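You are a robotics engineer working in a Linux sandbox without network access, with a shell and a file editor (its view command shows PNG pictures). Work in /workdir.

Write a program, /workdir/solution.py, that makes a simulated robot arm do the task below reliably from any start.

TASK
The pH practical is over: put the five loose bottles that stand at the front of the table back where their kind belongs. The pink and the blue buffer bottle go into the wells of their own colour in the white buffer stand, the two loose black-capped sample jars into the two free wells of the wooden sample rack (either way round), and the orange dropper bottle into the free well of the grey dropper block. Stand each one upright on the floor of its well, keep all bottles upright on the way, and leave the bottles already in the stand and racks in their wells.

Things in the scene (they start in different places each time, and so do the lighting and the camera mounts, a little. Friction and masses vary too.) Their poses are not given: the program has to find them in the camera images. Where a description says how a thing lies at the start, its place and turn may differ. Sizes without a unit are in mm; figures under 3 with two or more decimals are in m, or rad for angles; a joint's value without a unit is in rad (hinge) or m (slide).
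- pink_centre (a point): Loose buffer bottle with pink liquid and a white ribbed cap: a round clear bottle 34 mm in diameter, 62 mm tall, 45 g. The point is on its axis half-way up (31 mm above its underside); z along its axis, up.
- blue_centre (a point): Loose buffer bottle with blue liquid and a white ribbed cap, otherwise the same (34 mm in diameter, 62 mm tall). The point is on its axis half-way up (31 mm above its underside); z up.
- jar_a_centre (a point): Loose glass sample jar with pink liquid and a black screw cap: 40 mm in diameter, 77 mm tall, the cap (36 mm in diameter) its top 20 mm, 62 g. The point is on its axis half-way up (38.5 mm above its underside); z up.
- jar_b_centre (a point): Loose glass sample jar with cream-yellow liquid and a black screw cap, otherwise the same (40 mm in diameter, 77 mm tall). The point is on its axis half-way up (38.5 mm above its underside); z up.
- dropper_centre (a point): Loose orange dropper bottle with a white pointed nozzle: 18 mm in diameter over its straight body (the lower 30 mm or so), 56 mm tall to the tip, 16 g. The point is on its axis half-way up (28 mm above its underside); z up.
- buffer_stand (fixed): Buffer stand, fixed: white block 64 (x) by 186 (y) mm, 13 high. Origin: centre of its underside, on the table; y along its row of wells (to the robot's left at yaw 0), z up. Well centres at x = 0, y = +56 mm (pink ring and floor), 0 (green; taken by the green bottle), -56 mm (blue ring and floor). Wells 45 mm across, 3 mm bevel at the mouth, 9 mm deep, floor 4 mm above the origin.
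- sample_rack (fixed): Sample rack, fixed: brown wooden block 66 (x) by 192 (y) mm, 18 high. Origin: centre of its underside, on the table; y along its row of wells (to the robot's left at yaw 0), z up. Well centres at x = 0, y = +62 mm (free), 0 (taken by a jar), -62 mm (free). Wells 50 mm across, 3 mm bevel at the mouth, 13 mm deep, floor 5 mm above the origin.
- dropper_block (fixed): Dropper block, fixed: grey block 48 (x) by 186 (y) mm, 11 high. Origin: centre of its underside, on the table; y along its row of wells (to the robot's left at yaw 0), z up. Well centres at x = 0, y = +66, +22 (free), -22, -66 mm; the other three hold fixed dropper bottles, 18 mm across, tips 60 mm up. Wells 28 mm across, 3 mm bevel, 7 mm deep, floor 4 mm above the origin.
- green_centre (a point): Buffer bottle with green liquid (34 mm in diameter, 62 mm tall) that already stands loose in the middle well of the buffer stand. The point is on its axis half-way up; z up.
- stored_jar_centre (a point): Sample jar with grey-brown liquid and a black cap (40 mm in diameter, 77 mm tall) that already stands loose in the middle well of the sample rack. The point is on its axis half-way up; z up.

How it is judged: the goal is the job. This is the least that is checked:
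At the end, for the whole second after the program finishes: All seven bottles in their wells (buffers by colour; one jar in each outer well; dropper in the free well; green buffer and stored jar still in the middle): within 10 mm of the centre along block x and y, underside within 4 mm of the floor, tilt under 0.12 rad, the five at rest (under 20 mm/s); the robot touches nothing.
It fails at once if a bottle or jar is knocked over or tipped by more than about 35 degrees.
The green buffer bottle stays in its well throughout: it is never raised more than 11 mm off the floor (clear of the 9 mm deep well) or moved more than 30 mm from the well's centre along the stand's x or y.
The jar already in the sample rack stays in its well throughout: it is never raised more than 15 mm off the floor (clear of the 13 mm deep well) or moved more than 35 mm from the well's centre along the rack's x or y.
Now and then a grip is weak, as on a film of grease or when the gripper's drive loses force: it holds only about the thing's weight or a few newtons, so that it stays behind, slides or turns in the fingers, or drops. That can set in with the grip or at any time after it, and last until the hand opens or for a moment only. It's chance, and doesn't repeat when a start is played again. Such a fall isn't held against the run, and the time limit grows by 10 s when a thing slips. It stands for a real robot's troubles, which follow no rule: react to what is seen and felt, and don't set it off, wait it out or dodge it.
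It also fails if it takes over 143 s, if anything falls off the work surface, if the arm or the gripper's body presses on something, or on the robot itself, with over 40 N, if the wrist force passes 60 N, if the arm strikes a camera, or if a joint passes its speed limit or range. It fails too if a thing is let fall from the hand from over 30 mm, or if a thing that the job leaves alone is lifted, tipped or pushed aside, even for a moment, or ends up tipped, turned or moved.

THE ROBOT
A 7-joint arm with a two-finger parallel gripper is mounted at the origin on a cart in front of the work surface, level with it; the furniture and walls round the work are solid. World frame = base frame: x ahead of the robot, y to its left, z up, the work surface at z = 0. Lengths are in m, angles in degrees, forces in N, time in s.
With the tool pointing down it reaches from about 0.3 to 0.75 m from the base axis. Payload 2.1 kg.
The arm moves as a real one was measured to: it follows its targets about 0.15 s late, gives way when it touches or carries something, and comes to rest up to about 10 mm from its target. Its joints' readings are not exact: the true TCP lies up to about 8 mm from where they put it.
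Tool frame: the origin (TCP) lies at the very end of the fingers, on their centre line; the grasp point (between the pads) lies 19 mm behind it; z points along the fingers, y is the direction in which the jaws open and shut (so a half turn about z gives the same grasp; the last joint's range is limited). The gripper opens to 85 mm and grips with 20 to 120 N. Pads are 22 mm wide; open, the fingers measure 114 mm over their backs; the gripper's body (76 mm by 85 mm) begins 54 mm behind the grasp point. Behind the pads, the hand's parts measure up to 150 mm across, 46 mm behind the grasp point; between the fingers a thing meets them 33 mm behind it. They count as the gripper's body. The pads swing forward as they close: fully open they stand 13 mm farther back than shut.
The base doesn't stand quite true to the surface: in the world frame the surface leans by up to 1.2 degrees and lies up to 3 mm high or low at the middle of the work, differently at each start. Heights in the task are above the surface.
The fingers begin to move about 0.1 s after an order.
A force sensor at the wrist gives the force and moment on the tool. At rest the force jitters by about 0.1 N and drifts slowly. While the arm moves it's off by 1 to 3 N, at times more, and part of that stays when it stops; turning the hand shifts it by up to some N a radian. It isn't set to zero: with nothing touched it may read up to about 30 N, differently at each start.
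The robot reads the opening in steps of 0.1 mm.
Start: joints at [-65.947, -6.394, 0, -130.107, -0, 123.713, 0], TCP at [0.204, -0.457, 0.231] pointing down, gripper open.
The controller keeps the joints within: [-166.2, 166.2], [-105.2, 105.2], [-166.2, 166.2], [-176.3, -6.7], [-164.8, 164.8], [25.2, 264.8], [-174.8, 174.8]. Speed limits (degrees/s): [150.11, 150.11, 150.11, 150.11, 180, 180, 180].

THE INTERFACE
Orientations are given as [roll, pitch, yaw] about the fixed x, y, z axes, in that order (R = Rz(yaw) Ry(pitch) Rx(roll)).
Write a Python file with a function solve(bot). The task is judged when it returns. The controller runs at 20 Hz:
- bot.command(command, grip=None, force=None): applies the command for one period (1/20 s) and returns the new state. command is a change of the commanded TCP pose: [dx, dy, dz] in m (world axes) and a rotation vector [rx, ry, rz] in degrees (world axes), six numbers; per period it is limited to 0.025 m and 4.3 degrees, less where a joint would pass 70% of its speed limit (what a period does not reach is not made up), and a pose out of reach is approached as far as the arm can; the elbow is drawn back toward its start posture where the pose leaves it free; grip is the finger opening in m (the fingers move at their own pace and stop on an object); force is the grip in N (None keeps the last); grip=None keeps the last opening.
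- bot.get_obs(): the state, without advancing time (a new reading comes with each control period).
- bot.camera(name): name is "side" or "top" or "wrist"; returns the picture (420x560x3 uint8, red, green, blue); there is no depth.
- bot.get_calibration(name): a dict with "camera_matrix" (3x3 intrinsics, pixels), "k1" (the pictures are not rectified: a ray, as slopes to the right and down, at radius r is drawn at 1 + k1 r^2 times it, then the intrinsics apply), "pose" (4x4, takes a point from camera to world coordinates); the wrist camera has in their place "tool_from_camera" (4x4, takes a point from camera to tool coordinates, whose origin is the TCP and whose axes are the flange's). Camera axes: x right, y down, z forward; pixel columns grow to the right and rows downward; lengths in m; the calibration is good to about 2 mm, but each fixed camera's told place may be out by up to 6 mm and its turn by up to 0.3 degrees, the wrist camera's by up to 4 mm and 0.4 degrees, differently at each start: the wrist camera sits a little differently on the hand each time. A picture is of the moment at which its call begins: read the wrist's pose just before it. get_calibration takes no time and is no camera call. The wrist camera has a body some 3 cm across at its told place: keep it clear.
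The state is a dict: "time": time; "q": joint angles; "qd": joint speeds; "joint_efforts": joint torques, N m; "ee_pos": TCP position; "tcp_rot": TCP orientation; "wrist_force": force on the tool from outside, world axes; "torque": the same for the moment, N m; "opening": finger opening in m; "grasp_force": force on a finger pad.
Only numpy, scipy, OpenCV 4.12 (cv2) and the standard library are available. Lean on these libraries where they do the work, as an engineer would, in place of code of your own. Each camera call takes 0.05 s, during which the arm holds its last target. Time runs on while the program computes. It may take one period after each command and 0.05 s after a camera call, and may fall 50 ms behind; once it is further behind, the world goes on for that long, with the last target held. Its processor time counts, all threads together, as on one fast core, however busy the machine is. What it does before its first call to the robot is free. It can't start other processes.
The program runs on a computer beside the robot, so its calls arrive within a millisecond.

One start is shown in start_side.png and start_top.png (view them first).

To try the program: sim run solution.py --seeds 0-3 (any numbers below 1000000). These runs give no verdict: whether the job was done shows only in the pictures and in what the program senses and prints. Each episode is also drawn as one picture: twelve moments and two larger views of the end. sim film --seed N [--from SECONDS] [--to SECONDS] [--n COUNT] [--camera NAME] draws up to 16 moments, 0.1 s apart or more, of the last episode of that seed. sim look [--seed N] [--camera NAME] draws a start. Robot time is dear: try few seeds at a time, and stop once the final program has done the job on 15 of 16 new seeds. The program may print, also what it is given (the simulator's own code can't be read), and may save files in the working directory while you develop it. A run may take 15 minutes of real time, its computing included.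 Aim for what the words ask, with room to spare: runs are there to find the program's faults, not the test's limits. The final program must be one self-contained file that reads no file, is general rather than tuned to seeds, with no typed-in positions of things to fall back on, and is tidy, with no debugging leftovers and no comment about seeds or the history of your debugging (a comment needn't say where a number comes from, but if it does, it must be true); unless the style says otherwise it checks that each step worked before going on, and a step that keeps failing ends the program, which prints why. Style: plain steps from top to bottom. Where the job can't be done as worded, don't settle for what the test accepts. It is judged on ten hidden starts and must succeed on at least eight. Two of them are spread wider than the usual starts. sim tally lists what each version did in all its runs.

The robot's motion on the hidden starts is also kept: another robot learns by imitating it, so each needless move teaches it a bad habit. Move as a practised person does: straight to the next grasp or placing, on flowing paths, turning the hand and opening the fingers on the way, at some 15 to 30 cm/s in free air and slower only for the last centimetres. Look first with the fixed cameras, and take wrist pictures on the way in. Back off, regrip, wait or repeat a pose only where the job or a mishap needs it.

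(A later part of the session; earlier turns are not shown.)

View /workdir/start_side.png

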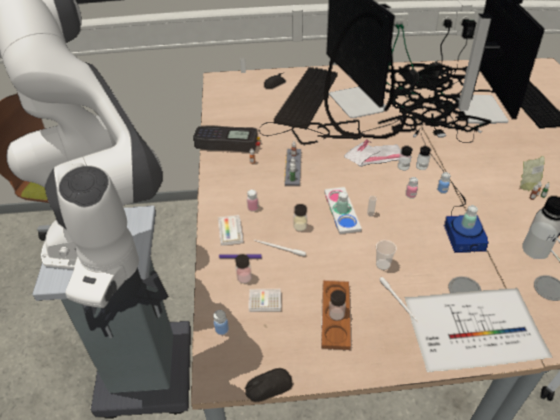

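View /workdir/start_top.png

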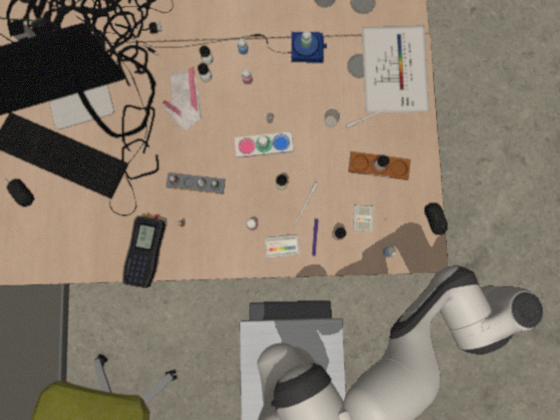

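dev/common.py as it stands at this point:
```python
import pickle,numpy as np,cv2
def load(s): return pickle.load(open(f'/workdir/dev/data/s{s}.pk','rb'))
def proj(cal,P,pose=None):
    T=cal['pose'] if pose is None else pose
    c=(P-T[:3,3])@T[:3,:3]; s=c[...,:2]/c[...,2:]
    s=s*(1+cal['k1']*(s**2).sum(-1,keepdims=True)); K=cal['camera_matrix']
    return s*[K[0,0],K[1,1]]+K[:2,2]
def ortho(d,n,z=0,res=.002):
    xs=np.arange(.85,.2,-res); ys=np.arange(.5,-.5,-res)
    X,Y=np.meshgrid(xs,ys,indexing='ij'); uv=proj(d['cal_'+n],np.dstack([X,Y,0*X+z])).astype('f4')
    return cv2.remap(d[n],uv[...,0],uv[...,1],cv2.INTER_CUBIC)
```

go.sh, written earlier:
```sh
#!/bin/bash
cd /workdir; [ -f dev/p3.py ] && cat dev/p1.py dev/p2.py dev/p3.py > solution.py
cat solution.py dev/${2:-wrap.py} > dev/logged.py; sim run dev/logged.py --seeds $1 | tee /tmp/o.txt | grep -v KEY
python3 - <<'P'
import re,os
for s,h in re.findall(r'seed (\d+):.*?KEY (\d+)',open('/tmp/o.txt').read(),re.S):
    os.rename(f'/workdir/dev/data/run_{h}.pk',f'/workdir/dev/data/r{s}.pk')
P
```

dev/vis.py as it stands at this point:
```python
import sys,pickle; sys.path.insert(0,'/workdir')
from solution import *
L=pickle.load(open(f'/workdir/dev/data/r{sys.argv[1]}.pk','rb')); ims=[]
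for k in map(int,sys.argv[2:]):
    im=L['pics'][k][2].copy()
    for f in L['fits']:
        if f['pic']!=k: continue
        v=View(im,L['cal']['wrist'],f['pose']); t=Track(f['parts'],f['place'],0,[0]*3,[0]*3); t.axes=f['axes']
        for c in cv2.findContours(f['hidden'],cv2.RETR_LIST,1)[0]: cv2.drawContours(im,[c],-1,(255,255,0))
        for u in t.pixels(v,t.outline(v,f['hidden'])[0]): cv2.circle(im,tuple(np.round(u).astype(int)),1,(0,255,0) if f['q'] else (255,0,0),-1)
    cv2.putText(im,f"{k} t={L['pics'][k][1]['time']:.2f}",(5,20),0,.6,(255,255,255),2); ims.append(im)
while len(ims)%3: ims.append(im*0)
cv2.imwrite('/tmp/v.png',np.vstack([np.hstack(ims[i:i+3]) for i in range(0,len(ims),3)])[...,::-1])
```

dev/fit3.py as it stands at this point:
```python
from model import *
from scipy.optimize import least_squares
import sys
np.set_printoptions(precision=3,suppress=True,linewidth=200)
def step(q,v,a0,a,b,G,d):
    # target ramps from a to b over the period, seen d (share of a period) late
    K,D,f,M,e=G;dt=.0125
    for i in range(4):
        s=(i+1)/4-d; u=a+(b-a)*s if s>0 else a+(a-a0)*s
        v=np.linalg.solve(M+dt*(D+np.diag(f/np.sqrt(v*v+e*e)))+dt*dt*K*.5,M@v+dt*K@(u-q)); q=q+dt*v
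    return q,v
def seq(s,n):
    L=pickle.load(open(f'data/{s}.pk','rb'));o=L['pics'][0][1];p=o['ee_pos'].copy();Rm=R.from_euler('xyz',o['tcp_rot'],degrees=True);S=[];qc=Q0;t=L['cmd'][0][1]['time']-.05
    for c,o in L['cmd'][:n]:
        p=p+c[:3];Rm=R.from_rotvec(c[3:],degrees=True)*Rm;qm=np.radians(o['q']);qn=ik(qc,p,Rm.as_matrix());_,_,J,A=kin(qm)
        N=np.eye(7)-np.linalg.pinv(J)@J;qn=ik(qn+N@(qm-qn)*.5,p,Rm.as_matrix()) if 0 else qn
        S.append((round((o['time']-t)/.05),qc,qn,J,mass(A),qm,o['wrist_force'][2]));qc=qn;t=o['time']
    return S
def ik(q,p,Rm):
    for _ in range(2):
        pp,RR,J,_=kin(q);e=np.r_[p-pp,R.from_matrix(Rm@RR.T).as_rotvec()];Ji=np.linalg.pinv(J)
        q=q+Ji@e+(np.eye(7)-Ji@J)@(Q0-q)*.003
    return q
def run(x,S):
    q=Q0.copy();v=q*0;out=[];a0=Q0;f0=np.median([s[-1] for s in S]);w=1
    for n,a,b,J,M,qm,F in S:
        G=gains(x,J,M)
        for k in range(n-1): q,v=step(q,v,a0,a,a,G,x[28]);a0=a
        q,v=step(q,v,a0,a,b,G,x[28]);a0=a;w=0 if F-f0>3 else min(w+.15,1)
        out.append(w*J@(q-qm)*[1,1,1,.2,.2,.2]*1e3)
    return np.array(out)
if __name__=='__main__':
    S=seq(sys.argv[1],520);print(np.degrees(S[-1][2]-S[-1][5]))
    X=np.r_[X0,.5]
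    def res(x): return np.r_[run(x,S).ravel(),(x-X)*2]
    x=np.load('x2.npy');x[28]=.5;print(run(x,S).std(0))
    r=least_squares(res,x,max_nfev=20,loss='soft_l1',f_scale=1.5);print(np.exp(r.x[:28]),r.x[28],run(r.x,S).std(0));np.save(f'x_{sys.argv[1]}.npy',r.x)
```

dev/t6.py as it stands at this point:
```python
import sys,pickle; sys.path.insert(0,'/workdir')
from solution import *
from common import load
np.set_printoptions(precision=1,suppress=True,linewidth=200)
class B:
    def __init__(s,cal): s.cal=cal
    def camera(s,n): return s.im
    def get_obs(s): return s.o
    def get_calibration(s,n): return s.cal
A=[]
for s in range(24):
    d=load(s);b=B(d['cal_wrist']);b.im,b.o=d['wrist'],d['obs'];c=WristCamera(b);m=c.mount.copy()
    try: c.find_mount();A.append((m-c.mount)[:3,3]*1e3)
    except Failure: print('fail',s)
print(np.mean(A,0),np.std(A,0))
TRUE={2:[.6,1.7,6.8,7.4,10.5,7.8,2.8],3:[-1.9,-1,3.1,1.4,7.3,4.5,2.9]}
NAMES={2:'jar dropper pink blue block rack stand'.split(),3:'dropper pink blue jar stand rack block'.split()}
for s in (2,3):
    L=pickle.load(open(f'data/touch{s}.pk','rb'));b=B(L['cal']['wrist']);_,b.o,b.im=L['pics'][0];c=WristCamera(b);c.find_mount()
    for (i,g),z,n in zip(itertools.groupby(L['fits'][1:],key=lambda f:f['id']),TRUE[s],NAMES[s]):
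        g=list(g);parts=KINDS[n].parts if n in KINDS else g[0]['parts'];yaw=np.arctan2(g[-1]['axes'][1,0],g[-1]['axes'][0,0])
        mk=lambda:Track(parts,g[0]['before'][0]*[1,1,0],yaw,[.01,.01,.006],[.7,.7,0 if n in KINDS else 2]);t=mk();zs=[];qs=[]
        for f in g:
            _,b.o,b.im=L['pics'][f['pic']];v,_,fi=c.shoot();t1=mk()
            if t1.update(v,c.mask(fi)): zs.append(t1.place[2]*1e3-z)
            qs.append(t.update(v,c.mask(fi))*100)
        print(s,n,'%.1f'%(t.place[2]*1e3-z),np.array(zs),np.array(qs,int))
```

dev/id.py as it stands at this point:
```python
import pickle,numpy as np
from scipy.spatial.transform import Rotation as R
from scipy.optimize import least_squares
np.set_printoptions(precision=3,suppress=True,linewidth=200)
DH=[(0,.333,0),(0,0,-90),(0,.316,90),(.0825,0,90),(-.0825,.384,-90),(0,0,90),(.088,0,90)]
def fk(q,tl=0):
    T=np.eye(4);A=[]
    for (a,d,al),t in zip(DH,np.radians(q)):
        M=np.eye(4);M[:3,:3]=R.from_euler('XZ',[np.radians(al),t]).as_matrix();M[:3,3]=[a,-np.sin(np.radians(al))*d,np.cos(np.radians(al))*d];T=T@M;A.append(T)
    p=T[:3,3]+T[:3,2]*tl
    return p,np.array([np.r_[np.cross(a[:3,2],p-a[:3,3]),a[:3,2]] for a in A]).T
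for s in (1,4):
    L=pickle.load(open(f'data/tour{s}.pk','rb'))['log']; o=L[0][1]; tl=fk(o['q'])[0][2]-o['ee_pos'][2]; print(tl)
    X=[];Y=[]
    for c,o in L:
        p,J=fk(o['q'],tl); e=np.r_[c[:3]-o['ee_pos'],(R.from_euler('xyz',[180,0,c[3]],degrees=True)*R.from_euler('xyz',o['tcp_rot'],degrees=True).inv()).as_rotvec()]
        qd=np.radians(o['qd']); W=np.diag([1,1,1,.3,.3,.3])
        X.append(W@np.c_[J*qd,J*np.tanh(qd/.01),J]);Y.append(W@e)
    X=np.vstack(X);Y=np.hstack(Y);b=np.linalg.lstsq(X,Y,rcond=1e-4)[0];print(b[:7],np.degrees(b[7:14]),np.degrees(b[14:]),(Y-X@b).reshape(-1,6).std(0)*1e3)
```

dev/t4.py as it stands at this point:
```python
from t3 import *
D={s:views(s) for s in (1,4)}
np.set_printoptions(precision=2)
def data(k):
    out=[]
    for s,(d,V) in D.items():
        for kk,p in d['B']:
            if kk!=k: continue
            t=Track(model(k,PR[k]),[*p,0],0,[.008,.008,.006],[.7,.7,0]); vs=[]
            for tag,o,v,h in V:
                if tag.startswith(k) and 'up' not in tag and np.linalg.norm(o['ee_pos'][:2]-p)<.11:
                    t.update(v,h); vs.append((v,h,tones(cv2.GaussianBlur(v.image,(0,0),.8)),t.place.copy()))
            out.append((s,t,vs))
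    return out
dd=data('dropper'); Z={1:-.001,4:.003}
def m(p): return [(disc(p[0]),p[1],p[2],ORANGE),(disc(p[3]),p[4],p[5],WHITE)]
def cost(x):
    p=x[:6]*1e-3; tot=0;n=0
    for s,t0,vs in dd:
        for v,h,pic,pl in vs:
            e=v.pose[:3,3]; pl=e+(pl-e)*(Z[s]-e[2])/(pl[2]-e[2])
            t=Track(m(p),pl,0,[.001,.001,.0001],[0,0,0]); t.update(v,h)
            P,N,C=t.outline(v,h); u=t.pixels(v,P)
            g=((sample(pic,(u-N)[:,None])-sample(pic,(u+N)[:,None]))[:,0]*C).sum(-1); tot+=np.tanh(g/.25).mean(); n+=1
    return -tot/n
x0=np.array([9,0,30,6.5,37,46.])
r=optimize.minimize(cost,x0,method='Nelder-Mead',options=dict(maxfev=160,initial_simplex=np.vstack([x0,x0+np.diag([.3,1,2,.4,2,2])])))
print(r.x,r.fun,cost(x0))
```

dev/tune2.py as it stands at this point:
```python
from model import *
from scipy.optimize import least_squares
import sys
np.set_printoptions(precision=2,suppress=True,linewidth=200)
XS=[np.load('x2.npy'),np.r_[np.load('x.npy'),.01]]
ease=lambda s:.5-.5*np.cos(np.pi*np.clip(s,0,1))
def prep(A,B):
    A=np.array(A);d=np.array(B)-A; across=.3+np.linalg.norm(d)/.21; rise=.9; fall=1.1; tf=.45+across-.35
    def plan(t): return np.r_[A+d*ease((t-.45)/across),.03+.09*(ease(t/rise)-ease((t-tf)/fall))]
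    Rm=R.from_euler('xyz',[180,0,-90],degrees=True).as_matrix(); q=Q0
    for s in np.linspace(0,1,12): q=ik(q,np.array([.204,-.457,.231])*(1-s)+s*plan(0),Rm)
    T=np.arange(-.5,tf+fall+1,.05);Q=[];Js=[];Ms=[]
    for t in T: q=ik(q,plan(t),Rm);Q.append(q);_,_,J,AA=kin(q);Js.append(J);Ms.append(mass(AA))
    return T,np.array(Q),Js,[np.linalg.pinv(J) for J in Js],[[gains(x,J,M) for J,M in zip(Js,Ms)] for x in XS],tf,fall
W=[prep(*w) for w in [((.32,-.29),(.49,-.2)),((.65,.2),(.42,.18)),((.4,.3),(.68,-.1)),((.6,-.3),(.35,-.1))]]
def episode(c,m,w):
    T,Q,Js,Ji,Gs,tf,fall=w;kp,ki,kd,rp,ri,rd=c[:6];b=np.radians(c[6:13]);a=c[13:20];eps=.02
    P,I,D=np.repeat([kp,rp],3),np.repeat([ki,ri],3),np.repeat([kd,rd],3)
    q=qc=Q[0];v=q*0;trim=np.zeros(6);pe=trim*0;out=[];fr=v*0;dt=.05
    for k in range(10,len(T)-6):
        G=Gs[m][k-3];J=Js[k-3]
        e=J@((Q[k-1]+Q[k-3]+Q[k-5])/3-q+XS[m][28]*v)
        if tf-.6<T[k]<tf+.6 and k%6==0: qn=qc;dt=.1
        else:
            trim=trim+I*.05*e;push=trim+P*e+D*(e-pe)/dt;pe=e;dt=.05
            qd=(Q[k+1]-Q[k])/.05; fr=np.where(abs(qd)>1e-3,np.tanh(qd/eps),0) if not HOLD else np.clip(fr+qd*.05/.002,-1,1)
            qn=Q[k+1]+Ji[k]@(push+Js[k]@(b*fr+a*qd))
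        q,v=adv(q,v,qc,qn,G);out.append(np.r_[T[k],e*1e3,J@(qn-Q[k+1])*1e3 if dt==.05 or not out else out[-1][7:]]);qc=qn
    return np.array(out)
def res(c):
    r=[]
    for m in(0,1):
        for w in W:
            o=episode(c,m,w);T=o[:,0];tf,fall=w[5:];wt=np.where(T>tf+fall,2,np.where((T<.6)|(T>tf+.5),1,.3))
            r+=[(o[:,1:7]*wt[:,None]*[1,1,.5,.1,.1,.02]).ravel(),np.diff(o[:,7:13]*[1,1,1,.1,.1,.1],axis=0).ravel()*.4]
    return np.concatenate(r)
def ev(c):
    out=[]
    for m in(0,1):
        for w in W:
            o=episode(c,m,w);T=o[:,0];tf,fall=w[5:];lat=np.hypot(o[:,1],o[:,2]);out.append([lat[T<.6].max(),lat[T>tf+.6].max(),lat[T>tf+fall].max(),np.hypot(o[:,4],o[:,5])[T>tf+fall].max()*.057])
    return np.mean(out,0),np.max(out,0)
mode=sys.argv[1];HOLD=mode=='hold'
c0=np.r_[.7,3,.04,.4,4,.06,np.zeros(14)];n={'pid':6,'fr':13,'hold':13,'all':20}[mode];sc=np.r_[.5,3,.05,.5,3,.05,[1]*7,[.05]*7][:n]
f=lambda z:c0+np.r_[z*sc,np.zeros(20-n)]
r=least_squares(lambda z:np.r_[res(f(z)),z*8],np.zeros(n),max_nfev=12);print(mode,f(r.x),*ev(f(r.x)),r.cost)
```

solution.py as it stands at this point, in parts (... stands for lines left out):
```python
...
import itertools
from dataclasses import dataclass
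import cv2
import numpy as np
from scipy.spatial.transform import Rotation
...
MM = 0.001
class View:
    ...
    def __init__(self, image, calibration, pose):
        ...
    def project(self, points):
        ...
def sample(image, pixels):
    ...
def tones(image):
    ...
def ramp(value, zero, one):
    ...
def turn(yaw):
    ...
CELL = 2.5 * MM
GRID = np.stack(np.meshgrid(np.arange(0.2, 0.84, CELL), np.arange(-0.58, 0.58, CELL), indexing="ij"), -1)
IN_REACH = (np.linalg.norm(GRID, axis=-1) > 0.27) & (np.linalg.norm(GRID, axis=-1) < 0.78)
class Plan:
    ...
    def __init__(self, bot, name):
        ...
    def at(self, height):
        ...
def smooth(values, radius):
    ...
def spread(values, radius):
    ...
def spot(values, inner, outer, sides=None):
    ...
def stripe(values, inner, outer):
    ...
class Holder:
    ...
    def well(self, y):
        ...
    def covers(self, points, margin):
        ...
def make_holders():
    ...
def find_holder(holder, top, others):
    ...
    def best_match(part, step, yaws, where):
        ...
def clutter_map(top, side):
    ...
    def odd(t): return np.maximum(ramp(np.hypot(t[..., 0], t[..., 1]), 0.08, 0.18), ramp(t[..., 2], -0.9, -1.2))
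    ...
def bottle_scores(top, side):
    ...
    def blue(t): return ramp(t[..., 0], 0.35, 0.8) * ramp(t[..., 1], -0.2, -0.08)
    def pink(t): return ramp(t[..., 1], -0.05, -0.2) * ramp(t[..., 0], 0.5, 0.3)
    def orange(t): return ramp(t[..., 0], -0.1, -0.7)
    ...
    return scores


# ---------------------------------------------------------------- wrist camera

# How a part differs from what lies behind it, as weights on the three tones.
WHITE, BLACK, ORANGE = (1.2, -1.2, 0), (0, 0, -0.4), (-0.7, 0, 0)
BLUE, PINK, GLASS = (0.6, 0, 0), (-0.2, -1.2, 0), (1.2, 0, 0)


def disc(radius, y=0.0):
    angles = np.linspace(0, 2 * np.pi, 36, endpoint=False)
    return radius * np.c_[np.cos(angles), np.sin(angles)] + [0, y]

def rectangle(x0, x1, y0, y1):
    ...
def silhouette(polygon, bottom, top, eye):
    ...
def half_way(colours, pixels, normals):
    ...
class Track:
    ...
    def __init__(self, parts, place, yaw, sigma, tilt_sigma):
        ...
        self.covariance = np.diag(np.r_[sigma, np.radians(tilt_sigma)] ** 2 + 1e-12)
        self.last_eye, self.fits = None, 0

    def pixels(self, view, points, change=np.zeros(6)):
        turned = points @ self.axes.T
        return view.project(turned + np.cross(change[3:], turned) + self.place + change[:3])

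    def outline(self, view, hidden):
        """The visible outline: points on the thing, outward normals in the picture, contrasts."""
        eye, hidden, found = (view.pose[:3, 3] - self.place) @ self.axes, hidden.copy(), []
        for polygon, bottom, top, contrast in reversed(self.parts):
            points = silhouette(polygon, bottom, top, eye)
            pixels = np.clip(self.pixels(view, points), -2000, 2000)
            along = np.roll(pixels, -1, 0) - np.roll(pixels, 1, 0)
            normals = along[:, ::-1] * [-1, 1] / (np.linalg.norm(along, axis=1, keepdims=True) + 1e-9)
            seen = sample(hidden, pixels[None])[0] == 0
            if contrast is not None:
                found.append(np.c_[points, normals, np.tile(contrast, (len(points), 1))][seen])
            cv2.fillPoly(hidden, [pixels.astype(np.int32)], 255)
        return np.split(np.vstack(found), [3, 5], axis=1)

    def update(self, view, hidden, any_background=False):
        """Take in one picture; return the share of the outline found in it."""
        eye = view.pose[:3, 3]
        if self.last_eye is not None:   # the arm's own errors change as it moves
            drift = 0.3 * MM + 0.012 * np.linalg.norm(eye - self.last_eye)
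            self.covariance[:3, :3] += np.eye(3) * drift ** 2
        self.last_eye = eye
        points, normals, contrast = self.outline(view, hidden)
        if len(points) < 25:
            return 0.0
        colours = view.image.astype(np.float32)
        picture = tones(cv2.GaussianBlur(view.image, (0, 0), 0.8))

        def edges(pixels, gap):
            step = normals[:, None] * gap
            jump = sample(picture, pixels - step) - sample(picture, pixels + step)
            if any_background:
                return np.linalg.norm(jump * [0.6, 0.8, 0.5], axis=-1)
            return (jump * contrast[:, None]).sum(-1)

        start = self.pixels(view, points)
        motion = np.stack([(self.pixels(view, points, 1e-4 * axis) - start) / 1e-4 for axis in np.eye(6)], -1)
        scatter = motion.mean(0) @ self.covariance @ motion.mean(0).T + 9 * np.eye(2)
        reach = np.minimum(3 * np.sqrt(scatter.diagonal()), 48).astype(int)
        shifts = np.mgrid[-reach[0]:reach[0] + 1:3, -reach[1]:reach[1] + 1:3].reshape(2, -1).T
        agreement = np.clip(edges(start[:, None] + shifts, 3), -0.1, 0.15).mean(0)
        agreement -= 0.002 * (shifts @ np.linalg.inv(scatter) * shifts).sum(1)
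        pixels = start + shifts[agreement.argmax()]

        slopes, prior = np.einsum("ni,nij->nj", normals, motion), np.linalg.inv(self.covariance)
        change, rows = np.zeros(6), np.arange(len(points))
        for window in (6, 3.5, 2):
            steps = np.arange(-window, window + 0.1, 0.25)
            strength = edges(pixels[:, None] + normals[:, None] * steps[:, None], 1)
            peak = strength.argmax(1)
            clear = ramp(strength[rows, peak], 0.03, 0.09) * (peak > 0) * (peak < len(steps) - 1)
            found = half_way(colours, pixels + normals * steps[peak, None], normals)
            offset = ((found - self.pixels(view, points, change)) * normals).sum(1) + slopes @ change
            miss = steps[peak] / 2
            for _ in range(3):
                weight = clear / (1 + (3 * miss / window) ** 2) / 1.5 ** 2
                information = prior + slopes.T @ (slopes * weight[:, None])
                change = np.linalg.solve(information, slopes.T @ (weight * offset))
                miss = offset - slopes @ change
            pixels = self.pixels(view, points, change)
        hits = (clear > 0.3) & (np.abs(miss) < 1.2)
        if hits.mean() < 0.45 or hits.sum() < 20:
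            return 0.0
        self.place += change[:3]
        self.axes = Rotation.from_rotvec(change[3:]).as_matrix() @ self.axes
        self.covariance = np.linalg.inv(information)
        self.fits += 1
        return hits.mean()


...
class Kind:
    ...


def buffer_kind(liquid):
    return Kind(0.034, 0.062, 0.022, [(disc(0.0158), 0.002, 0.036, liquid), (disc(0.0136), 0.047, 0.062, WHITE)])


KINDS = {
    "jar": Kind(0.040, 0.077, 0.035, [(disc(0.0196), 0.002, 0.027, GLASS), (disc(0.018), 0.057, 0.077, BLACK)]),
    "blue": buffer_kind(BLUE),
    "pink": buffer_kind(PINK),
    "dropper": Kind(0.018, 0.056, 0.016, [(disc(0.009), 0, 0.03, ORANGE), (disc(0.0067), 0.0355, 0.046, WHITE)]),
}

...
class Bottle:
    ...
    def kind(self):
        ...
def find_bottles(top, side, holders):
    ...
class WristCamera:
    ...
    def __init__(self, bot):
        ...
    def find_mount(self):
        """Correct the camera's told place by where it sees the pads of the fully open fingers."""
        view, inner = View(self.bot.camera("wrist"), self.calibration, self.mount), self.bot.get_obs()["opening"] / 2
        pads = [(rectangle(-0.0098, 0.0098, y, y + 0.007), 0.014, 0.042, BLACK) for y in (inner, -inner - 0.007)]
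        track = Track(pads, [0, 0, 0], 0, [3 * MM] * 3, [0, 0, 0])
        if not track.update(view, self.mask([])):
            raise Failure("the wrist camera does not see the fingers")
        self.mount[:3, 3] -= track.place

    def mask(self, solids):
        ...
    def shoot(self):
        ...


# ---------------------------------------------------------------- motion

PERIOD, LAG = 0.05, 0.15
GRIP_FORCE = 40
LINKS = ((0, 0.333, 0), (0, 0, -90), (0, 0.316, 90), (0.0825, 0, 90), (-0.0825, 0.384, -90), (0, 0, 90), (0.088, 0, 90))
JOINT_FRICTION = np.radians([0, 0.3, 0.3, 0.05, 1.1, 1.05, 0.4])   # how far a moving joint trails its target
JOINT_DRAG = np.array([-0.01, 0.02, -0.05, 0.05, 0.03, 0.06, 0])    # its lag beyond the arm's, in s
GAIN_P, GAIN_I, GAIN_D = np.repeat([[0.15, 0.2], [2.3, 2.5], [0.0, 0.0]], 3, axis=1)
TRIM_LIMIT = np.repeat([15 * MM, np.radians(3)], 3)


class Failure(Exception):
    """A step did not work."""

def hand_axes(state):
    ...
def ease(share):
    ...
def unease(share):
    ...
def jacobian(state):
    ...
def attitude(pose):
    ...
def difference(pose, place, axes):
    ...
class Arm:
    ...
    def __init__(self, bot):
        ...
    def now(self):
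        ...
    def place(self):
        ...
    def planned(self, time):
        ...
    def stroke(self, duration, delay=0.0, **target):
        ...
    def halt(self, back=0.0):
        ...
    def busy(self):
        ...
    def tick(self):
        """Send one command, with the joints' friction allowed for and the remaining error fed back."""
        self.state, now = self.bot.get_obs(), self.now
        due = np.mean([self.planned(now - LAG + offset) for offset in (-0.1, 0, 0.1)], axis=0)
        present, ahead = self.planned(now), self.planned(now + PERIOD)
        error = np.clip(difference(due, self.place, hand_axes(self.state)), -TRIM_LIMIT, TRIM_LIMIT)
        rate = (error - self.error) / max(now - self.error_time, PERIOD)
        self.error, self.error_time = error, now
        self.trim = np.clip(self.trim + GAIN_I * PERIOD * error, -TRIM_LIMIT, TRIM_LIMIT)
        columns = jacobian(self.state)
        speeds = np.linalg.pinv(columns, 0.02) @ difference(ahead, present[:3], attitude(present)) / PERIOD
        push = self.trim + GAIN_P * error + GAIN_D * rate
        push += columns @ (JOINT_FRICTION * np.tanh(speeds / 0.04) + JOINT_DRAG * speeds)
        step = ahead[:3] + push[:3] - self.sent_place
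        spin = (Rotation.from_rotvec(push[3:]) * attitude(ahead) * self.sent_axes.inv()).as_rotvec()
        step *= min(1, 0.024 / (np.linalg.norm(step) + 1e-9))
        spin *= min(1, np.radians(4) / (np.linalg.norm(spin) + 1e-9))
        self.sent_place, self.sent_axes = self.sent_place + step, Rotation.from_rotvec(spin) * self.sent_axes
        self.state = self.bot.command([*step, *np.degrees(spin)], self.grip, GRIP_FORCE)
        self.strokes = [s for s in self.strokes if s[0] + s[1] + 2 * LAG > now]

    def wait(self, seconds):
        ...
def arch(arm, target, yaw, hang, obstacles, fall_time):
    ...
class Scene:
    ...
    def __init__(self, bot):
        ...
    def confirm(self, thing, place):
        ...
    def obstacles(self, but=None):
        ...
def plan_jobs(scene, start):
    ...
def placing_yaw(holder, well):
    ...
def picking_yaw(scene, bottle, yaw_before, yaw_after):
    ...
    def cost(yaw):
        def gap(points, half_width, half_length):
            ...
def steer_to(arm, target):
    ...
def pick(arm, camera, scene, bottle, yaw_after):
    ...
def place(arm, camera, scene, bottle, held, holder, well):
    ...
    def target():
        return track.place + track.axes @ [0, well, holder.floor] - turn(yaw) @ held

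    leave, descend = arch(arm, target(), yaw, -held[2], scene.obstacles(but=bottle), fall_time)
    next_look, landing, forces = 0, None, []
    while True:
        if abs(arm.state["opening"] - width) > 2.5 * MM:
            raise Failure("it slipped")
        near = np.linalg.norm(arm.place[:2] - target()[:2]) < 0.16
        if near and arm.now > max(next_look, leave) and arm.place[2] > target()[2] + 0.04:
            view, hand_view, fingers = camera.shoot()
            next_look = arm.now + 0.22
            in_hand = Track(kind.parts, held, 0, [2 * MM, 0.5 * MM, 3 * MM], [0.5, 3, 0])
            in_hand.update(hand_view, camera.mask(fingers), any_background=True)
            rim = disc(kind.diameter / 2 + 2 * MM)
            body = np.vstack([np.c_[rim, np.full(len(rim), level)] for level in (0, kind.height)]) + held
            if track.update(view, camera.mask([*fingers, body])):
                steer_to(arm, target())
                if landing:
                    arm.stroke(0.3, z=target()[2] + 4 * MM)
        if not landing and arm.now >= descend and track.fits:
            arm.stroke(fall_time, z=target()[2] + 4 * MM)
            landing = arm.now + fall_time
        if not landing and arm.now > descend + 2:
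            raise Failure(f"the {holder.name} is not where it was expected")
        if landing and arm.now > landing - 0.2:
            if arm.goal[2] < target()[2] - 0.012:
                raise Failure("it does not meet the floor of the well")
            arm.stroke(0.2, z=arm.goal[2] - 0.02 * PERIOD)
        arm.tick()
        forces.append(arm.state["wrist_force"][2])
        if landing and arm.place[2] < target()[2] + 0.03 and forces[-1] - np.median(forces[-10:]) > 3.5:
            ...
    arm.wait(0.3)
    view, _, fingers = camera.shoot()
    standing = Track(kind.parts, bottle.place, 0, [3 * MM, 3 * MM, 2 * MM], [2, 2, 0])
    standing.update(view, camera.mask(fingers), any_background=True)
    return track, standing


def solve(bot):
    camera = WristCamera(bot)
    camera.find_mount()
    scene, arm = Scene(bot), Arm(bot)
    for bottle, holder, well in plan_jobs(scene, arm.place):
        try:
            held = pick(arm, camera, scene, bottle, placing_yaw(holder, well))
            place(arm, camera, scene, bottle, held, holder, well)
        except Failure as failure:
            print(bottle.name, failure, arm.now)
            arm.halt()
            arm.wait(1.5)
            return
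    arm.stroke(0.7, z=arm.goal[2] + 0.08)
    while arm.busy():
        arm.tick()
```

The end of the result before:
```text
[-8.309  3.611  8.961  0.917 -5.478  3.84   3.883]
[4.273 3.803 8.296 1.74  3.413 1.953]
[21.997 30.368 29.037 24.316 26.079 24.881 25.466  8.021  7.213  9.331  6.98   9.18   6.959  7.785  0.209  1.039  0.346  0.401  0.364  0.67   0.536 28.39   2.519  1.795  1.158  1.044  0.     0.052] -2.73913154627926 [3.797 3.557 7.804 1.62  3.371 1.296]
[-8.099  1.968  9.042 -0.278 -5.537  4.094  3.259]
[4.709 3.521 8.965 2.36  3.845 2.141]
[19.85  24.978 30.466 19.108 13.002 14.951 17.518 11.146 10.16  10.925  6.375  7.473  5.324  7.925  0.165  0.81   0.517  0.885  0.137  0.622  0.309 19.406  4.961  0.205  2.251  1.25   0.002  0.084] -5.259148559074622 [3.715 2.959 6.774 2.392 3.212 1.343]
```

```bash
cd /workdir/dev; sed -i 's/N=np.eye(7).*$/qn=ik(qm,p,Rm.as_matrix())/; s/@(Q0-q)\*.003/@(Q0-q)*0/' fit3.py;  export OMP_NUM_THREADS=1; for s in r2 r3; do python3 fit3.py $s > /tmp/$s.txt & done
cd ..; python3 - <<'E'
s=open('solution.py').read()
def rep(a,b):
    global s
    assert s.count(a)>=1,a
    s=s.replace(a,b)
rep('''        if not track.update(view, self.mask([])):
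''','''        backs = MM * np.array([(-16, 50, 10), (-16, 70, 10), (-16, 70, 50), (-10, 43, 50), (-10, 48, 18)])
        if not track.update(view, self.mask([backs, backs * [1, -1, 1]])):
''')
open('solution.py','w').write(s)
E
cd dev; sed -i "s/try: c.find_mount();/try: c.find_mount();Q.append(QQ[0]);/; s/^A=\[\]/A=[];Q=[];QQ=[0];_u=Track.update\ndef up(*a,**k):\n    QQ[0]=_u(*a,**k);return QQ[0]\nTrack.update=up\nexec(sys.argv[1] if len(sys.argv)>1 else '')/; s/print(np.mean(A,0),np.std(A,0))/print(np.mean(A,0),np.std(A,0),np.sort(Q)[:4]*100)/" t6.py
python3 t6.py "KINDS['jar'].parts.pop(0)" | grep -E "jar|^\[|fail"; 
python3 t6.py "KINDS['jar'].parts[0]=(disc(.02),0,.04,GLASS)" | grep jar; python3 t6.py "KINDS['jar'].parts[0]=(disc(.0185),0.003,.03,GLASS)" | grep jar
python3 - <<'E'
import pickle,cv2,numpy as np
a=pickle.load(open('data/touch2.pk','rb'));b=pickle.load(open('data/touch3.pk','rb'))
def cr(L,k):
    f=[f for f in L['fits'] if f['pic']==k][0];from common import proj
    return cv2.resize(cv2.getRectSubPix(L['pics'][k][2],(120,120),tuple(proj(L['cal']['wrist'],f['place']+[0,0,.045],f['pose']))),None,fx=4,fy=4,interpolation=0)
cv2.imwrite('/tmp/v.png',np.vstack([np.hstack([cr(a,3),cr(a,7),cr(b,17),cr(b,18)]),np.hstack([cr(a,17),cr(a,19),cr(b,10),cr(b,7)])])[...,::-1])
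E
wait; cat /tmp/r2.txt /tmp/r3.txt
```

View /tmp/v.png

```text
[ 0.8 -1.  -0. ] [1.6 1.4 1.5] [54.1 60.8 64.9 64.9]
2 jar -6.7 [-7.7 -8.2 -5.3 -4.6 -4.7] [ 72  96 100 100 100]
3 jar -3.2 [-7.5 -1.9 -4.9] [ 84 100  76]
2 jar -7.5 [-9.9 -9.3  4.9  4.5] [54 64 72 76 73]
3 jar -2.0 [-2.  -4.4] [ 0 73  0]
2 jar -7.4 [-10.3  -7.7  -4.8  -4.8] [55 63 58 58 59]
3 jar -3.0 [-1.9 -5.6] [ 0 60 51]
[-0.202  3.451  0.316  0.9    0.734  3.894 -0.107]
[2.37  2.541 1.933 1.103 0.821 1.026]
[ 86.36   34.261  64.414  17.255  34.455  22.305  47.243  11.037   5.946   8.895   4.672   4.884   1.459   4.783   0.502   0.429   0.347   0.2     0.642   0.913   0.998 134.599   0.722   0.47
   0.766   0.11    0.006   0.267] 1.2223990504974669 [2.268 1.675 1.083 1.079 0.806 0.853]
[-0.862  1.863  0.865 -0.258  1.527  4.03  -0.996]
[1.704 2.497 2.219 1.135 0.827 1.104]
[138.706  36.379 166.176  16.285  19.935  33.048  49.402  13.987   6.232  16.531   4.103   1.727   2.236   4.149   0.242   0.36    0.49    0.209   0.549   1.225   1.26  140.199   1.294   0.217
   1.663   0.091   0.002   0.277] 1.3756295093836706 [1.323 1.248 1.271 0.794 0.757 1.187]
```

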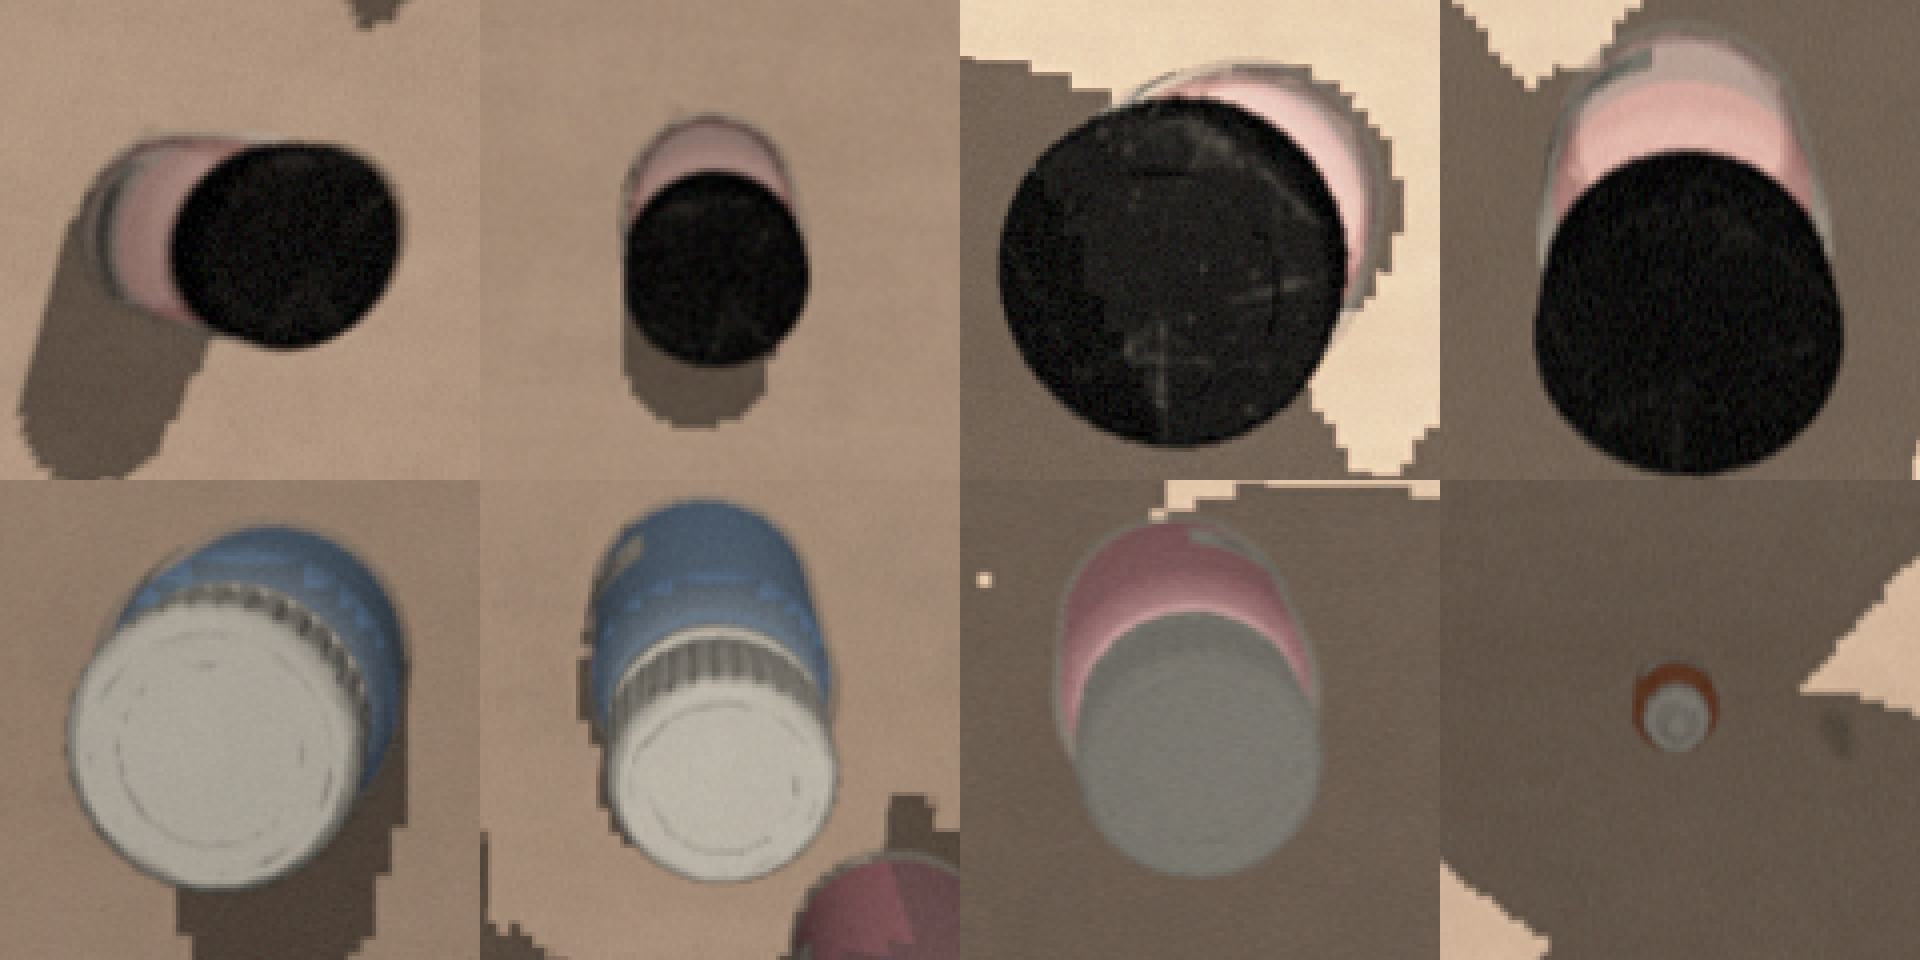

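```bash
cd /workdir/dev; cat > t7.py <<'E'
import sys,pickle; sys.path.insert(0,'/workdir')
from solution import *
from scipy import optimize
np.set_printoptions(precision=2,suppress=True,linewidth=200)
class B:
    def __init__(s,cal): s.cal=cal
    def camera(s,n): return s.im
    def get_obs(s): return s.o
    def get_calibration(s,n): return s.cal
k0=sys.argv[1]
def m(k,p):
    p=p*1e-3
    if k=='jar': return [(disc(p[0]),p[1],p[2],BLACK)]
    return [(disc(p[0]),p[1],p[2],dict(blue=BLUE,pink=PINK,dropper=ORANGE)[k]),(disc(p[3]),p[4],p[5],WHITE)]
x0=np.array(dict(jar=[17.6,57,77],buf=[15.8,2,36,13.7,46,62],dropper=[8.9,0,30,6.7,35.5,46.])[k0])
TRUE={2:[.6,1.7,6.8,7.4],3:[-1.9,-1,3.1,1.4]};NAMES={2:'jar dropper pink blue'.split(),3:'dropper pink blue jar'.split()};dd=[]
ok=lambda k:(k if k in('jar','dropper') else 'buf')==k0
for s in (2,3):
    L=pickle.load(open(f'data/touch{s}.pk','rb'));b=B(L['cal']['wrist']);_,b.o,b.im=L['pics'][0];c=WristCamera(b);c.find_mount()
    for (i,g),z,n in zip(itertools.groupby(L['fits'][1:],key=lambda f:f['id']),TRUE[s],NAMES[s]):
        g=list(g)
        for f in g:
            if f['q'] and ok(n):
                _,b.o,b.im=L['pics'][f['pic']];v,_,fi=c.shoot();dd.append((n,v,c.mask(fi),np.r_[g[-1]['place'][:2],z/1e3],1))
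for s in (1,4):
    d=pickle.load(open(f'data/tour{s}.pk','rb'));b=B(d['cal']);_,b.o,b.im=d['pics'][0];c=WristCamera(b);c.find_mount()
    for k,p in d['B']:
        for tag,b.o,b.im in d['pics']:
            if ok(k) and tag.startswith(k) and 'up' not in tag and np.linalg.norm(b.o['ee_pos'][:2]-p)<.08:
                v,_,fi=c.shoot();t=Track(m(k,x0),[*p+[.012,-.01],.003],0,[.008,.008,.004],[0,0,0])
                if t.update(v,c.mask(fi)): dd.append((k,v,c.mask(fi),t.place,0))
def ev(x):
    q=[];z=[]
    for k,v,h,p,w in dd:
        t=Track(m(k,x),p,0,[.002,.002,.01],[.5,.5,0]);q.append(t.update(v,h))
        if w: z.append((t.place[2]-p[2])*1e3)
    return np.array(q),np.array(z)
def cost(x):
    q,z=ev(x);return -q.mean()*10+np.sqrt((z**2).mean())*.5+.01*((x-x0)**2).sum()
r=optimize.minimize(cost,x0,method='Nelder-Mead',options=dict(maxfev=250,initial_simplex=np.vstack([x0,x0+np.diag([.2,1.5,2,.2,1.5,.7][:len(x0)])])))
print(*ev(x0));print(r.x,*ev(r.x),sep='\n')
E
python3 - <<'E'
s=open('tune2.py').read()
s=s.replace("XS=[np.load('x2.npy'),np.r_[np.load('x.npy'),.01]]","XS=[np.load('x_r2.npy'),np.load('x_r3.npy')]\nDL=[1.25,1.4]\ndef adv2(q,v,H,G,d):\n    K,D,f,M,e=G;dt=.0125\n    for i in range(4):\n        s=len(H)-2+(i+1)/4-d;j=int(s);u=H[j]+(H[j+1]-H[j])*(s-j)\n        v=np.linalg.solve(M+dt*(D+np.diag(f/np.sqrt(v*v+e*e)))+dt*dt*K*.5,M@v+dt*K@(u-q)); q=q+dt*v\n    return q,v")
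s=s.replace("+XS[m][28]*v","").replace("q,v=adv(q,v,qc,qn,G)","H.append(qn);q,v=adv2(q,v,H,G,DL[m])").replace("q=qc=Q[0];","q=qc=Q[0];H=[q]*4;").replace("eps=.02","eps=float(sys.argv[2])")
s=s.replace("(Q[k-1]+Q[k-3]+Q[k-5])/3","((Q[k-2]+Q[k-3]+Q[k-5])/3 if len(sys.argv)>3 else (Q[k-1]+Q[k-3]+Q[k-5])/3)")
s=s.replace("c0=np.r_[.7,3,.04,.4,4,.06,np.zeros(14)]","c0=np.r_[.2,2,.02,.2,2,.02,np.zeros(14)];print('now',*ev(np.r_[.15,2.3,0,.2,2.5,0,0,.3,.3,.05,1.1,1.05,.4,-.01,.02,-.05,.05,.03,.06,0]))")
s=s.replace("sc=np.r_[.5,3,.05,.5,3,.05,","sc=np.r_[.15,1,.02,.15,1,.02,").replace("[.05]*7","[.03]*7")
open('tune3.py','w').write(s)
E
export OMP_NUM_THREADS=1; for k in jar buf dropper; do python3 t7.py $k > /tmp/$k.txt & done; python3 tune3.py all .04; python3 tune3.py all .015;python3 tune3.py all .03 l; wait; cat /tmp/{jar,buf,dropper}.txt
```

```text
now [6.08 4.41 2.06 0.51] [10.53  5.82  2.87  0.86]
all [ 0.34  2.52  0.03  0.32  2.52  0.03  0.02  0.41  0.21  0.05  1.07  1.64  0.25 -0.02  0.02 -0.02  0.05  0.01  0.03 -0.  ] [4.59 3.32 1.33 0.46] [8.29 5.24 2.84 0.62] 2601.678535132906
now [5.99 4.43 1.97 0.47] [10.43  5.93  2.62  0.8 ]
all [ 0.34  2.66  0.03  0.32  2.23  0.03 -0.01  0.4   0.13  0.05  1.14  1.46  0.25 -0.02  0.02 -0.01  0.05  0.    0.04 -0.  ] [4.75 3.36 1.37 0.44] [8.54 5.34 2.88 0.57] 2642.307429940828
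now [5.98 5.14 2.19 0.52] [10.35  7.23  2.88  0.84]
all [ 0.34  2.57  0.03  0.31  2.38  0.03 -0.08  0.42  0.12  0.04  1.17  1.61  0.24 -0.02  0.01 -0.02  0.04  0.    0.02 -0.  ] [4.54 3.7  1.58 0.49] [8.49 5.52 3.03 0.63] 2616.934311454196
[0.84 0.97 1.   1.   1.   1.   1.   0.84 1.   1.   0.84 1.   1.   1.   0.87 1.   0.96 0.83 1.   0.99 0.99 0.89] [-4.77 -3.97 -1.59 -1.   -0.75 -5.09  0.79 -1.62]
[17.69 58.32 75.1 ]
[1.   1.   1.   1.   0.99 0.97 1.   0.99 1.   1.   1.   1.   1.   1.   1.   1.   1.   1.   1.   1.   1.   1.  ]
[-3.23 -2.18  0.48  1.23  1.45 -0.16  1.98  0.8 ]
[0.54 0.63 0.6  0.55 0.67 0.68 0.6  0.59 0.56 0.51 0.57 0.6  0.55 0.58 0.62 0.56 0.6  0.64 0.55 0.59 0.62 0.63 0.69 0.68 0.63 0.71 0.64 0.62] [ 7.    1.02 -0.18 -0.07  0.64  1.42  1.51  0.92  2.77 -2.68 -2.78 -2.75 -2.51 -1.06 -1.64]
[15.92  3.53 36.68 13.87 46.58 60.  ]
[0.54 0.73 0.65 0.62 0.64 0.66 0.67 0.71 0.66 0.55 0.66 0.7  0.58 0.7  0.74 0.64 0.64 0.66 0.68 0.7  0.69 0.75 0.76 0.69 0.75 0.72 0.68 0.71]
[ 4.2   1.43  0.69  0.96  1.04  1.75  1.72  1.82  2.64 -1.94 -1.64 -1.65 -2.24  0.02  0.15]
[0.77 0.83 0.89 0.8  0.81 0.73 0.75 0.76 0.72 0.78 0.8  0.75 0.84 0.83 0.78] [-2.03 -2.11 -4.08 -4.79 -2.38 -1.64 -2.17 -3.82]
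[ 8.92  2.13 30.01  6.41 35.85 45.89]
[0.9  0.93 0.95 0.85 0.85 0.8  0.83 0.84 0.83 0.79 0.8  0.73 0.93 0.83 0.87]
[ 1.23  0.79 -0.62 -4.12 -0.96  1.17  0.98 -1.05]
```

```bash
cd /workdir; python3 - <<'E'
s=open('solution.py').read()
def rep(a,b):
    global s
    assert s.count(a)>=1,a
    s=s.replace(a,b)
rep("(disc(0.0158), 0.002, 0.036, liquid), (disc(0.0136), 0.047, 0.062, WHITE)","(disc(0.0159), 0.0033, 0.0365, liquid), (disc(0.01385), 0.0465, 0.0602, WHITE)")
rep("(disc(0.0196), 0.002, 0.027, GLASS), (disc(0.018), 0.057, 0.077, BLACK)","(disc(0.0196), 0.002, 0.03, GLASS), (disc(0.01765), 0.058, 0.0753, BLACK)")
rep("(disc(0.009), 0, 0.03, ORANGE), (disc(0.0067), 0.0355","(disc(0.0089), 0.002, 0.03, ORANGE), (disc(0.0064), 0.0358")
rep("(-0.2, -1.2, 0), (1.2, 0, 0)","(-0.2, -1.2, 0), (0, 0, 0)")
rep("def outline(self, view, hidden):","def outline(self, view, hidden, any_background=False):")
rep("self.outline(view, hidden)","self.outline(view, hidden, any_background)")
rep("if contrast is not None:","if any(contrast) or any_background:")
rep("hits.mean() < 0.45","hits.mean() < 0.4")
rep("[[0.15, 0.2], [2.3, 2.5], [0.0, 0.0]]","[[0.33, 0.32], [2.5, 2.4], [0.03, 0.03]]")
rep("speeds / 0.04","speeds / 0.03")
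rep("[0, 0.3, 0.3, 0.05, 1.1, 1.05, 0.4]","[0, 0.4, 0.15, 0.05, 1.1, 1.4, 0.25]")
rep("[-0.01, 0.02, -0.05, 0.05, 0.03, 0.06, 0]","[-0.02, 0.02, -0.02, 0.05, 0.01, 0.03, 0]")
rep("forces[-1] - np.median(forces[-10:]) > 3.5","forces[-1] - np.median(forces[-20:]) > 3")
open('solution.py','w').write(s)
w=open('dev/wrap.py').read()
w=w.replace("def solve(bot):",'''_p=place
def place(arm,camera,scene,bottle,held,holder,well):
    n=len(_L['steps']); t,st=_p(arm,camera,scene,bottle,held,holder,well); w=t.place+t.axes@[0,well,holder.floor]
    g=np.array([s[0]['grasp_force'] for s in _L['steps'][n:-6]])
    print('%.1f'%arm.now,bottle.name,'held',held*1e3,'off',(bottle.place-w)*1e3,'seen',st.fits,(st.place-w)*1e3,'ming %.0f'%g.min())
def solve(bot):''')
open('dev/wrap.py','w').write(w)
E
dev/go.sh 0-5
```

```text
seed 0: ran (20.94 s, 0.54 s of it while the program computed)
  peaks (forces smoothed over 0.04 s; joint_speed as a share of its limit): {'wrist_N': 6.76, 'joint_speed': 0.39}
  printed:
    8.3 blue held [  0.    0.  -23.1] off [ 0.2 -1.  -0.5] seen 1 [0.2 1.5 0.8] ming 40
    14.8 pink held [ -0.4  -0.  -23.1] off [-0.2  0.3 -0.6] seen 1 [-0.5  2.6  2. ] ming 40
    jar the fingers did not close on it 18.0417
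    end t=19.5
seed 1: ran (26.67 s, 0.92 s of it while the program computed)
  peaks (forces smoothed over 0.04 s; joint_speed as a share of its limit): {'wrist_N': 8.82, 'joint_speed': 0.39}
  printed:
    7.3 dropper held [ -0.9   0.  -17.9] off [0.9 0.7 0.2] seen 1 [0.1 2.  1.9] ming 39
    13.2 blue held [ -0.9  -0.  -23.5] off [ 0.7 -0.2  1.2] seen 1 [-0.   2.3  2.3] ming 40
    20.1 pink held [  0.2  -0.  -23.1] off [-0.   0.5 -2.3] seen 1 [-0.6  4.8  0.5] ming 40
    jar the fingers did not close on it 23.775
    end t=25.3
seed 2: ran (7.59 s, 0.94 s of it while the program computed)
  peaks (forces smoothed over 0.04 s; joint_speed as a share of its limit): {'wrist_N': 5.87, 'joint_speed': 0.35}
  printed:
    jar the fingers did not close on it 4.6917
    end t=6.2
seed 3: ran (14.35 s, 1.1 s of it while the program computed)
  peaks (forces smoothed over 0.04 s; joint_speed as a share of its limit): {'wrist_N': 6.77, 'joint_speed': 0.37}
  printed:
    8.1 dropper held [  0.2   0.  -17. ] off [-0.3 -0.1 -1.3] seen 1 [-0.1  1.4  0.6] ming 39
    jar the fingers did not close on it 11.3833
    end t=12.9
seed 4: ran (7.1 s, 0.9 s of it while the program computed)
  peaks (forces smoothed over 0.04 s; joint_speed as a share of its limit): {'wrist_N': 8.86, 'joint_speed': 0.25}
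  printed:
    jar the fingers did not close on it 4.2
    end t=5.7
seed 5: ran (13.82 s, 0.62 s of it while the program computed)
  peaks (forces smoothed over 0.04 s; joint_speed as a share of its limit): {'wrist_N': 7.62, 'joint_speed': 0.38}
  printed:
    7.8 pink held [  0.1   0.  -23.1] off [-0.1 -0.7  0.9] seen 1 [0.1 1.4 2.4] ming 40
    jar the fingers did not close on it 10.9167
    end t=12.4
seed 0 drawn, picture: /workdir/pics/film_36_0.png
seed 1 drawn, picture: /workdir/pics/film_36_1.png
seed 2 drawn, picture: /workdir/pics/film_36_2.png
seed 3 drawn, picture: /workdir/pics/film_36_3.png
seed 4 drawn, picture: /workdir/pics/film_36_4.png
seed 5 drawn, picture: /workdir/pics/film_36_5.png
6 run
```

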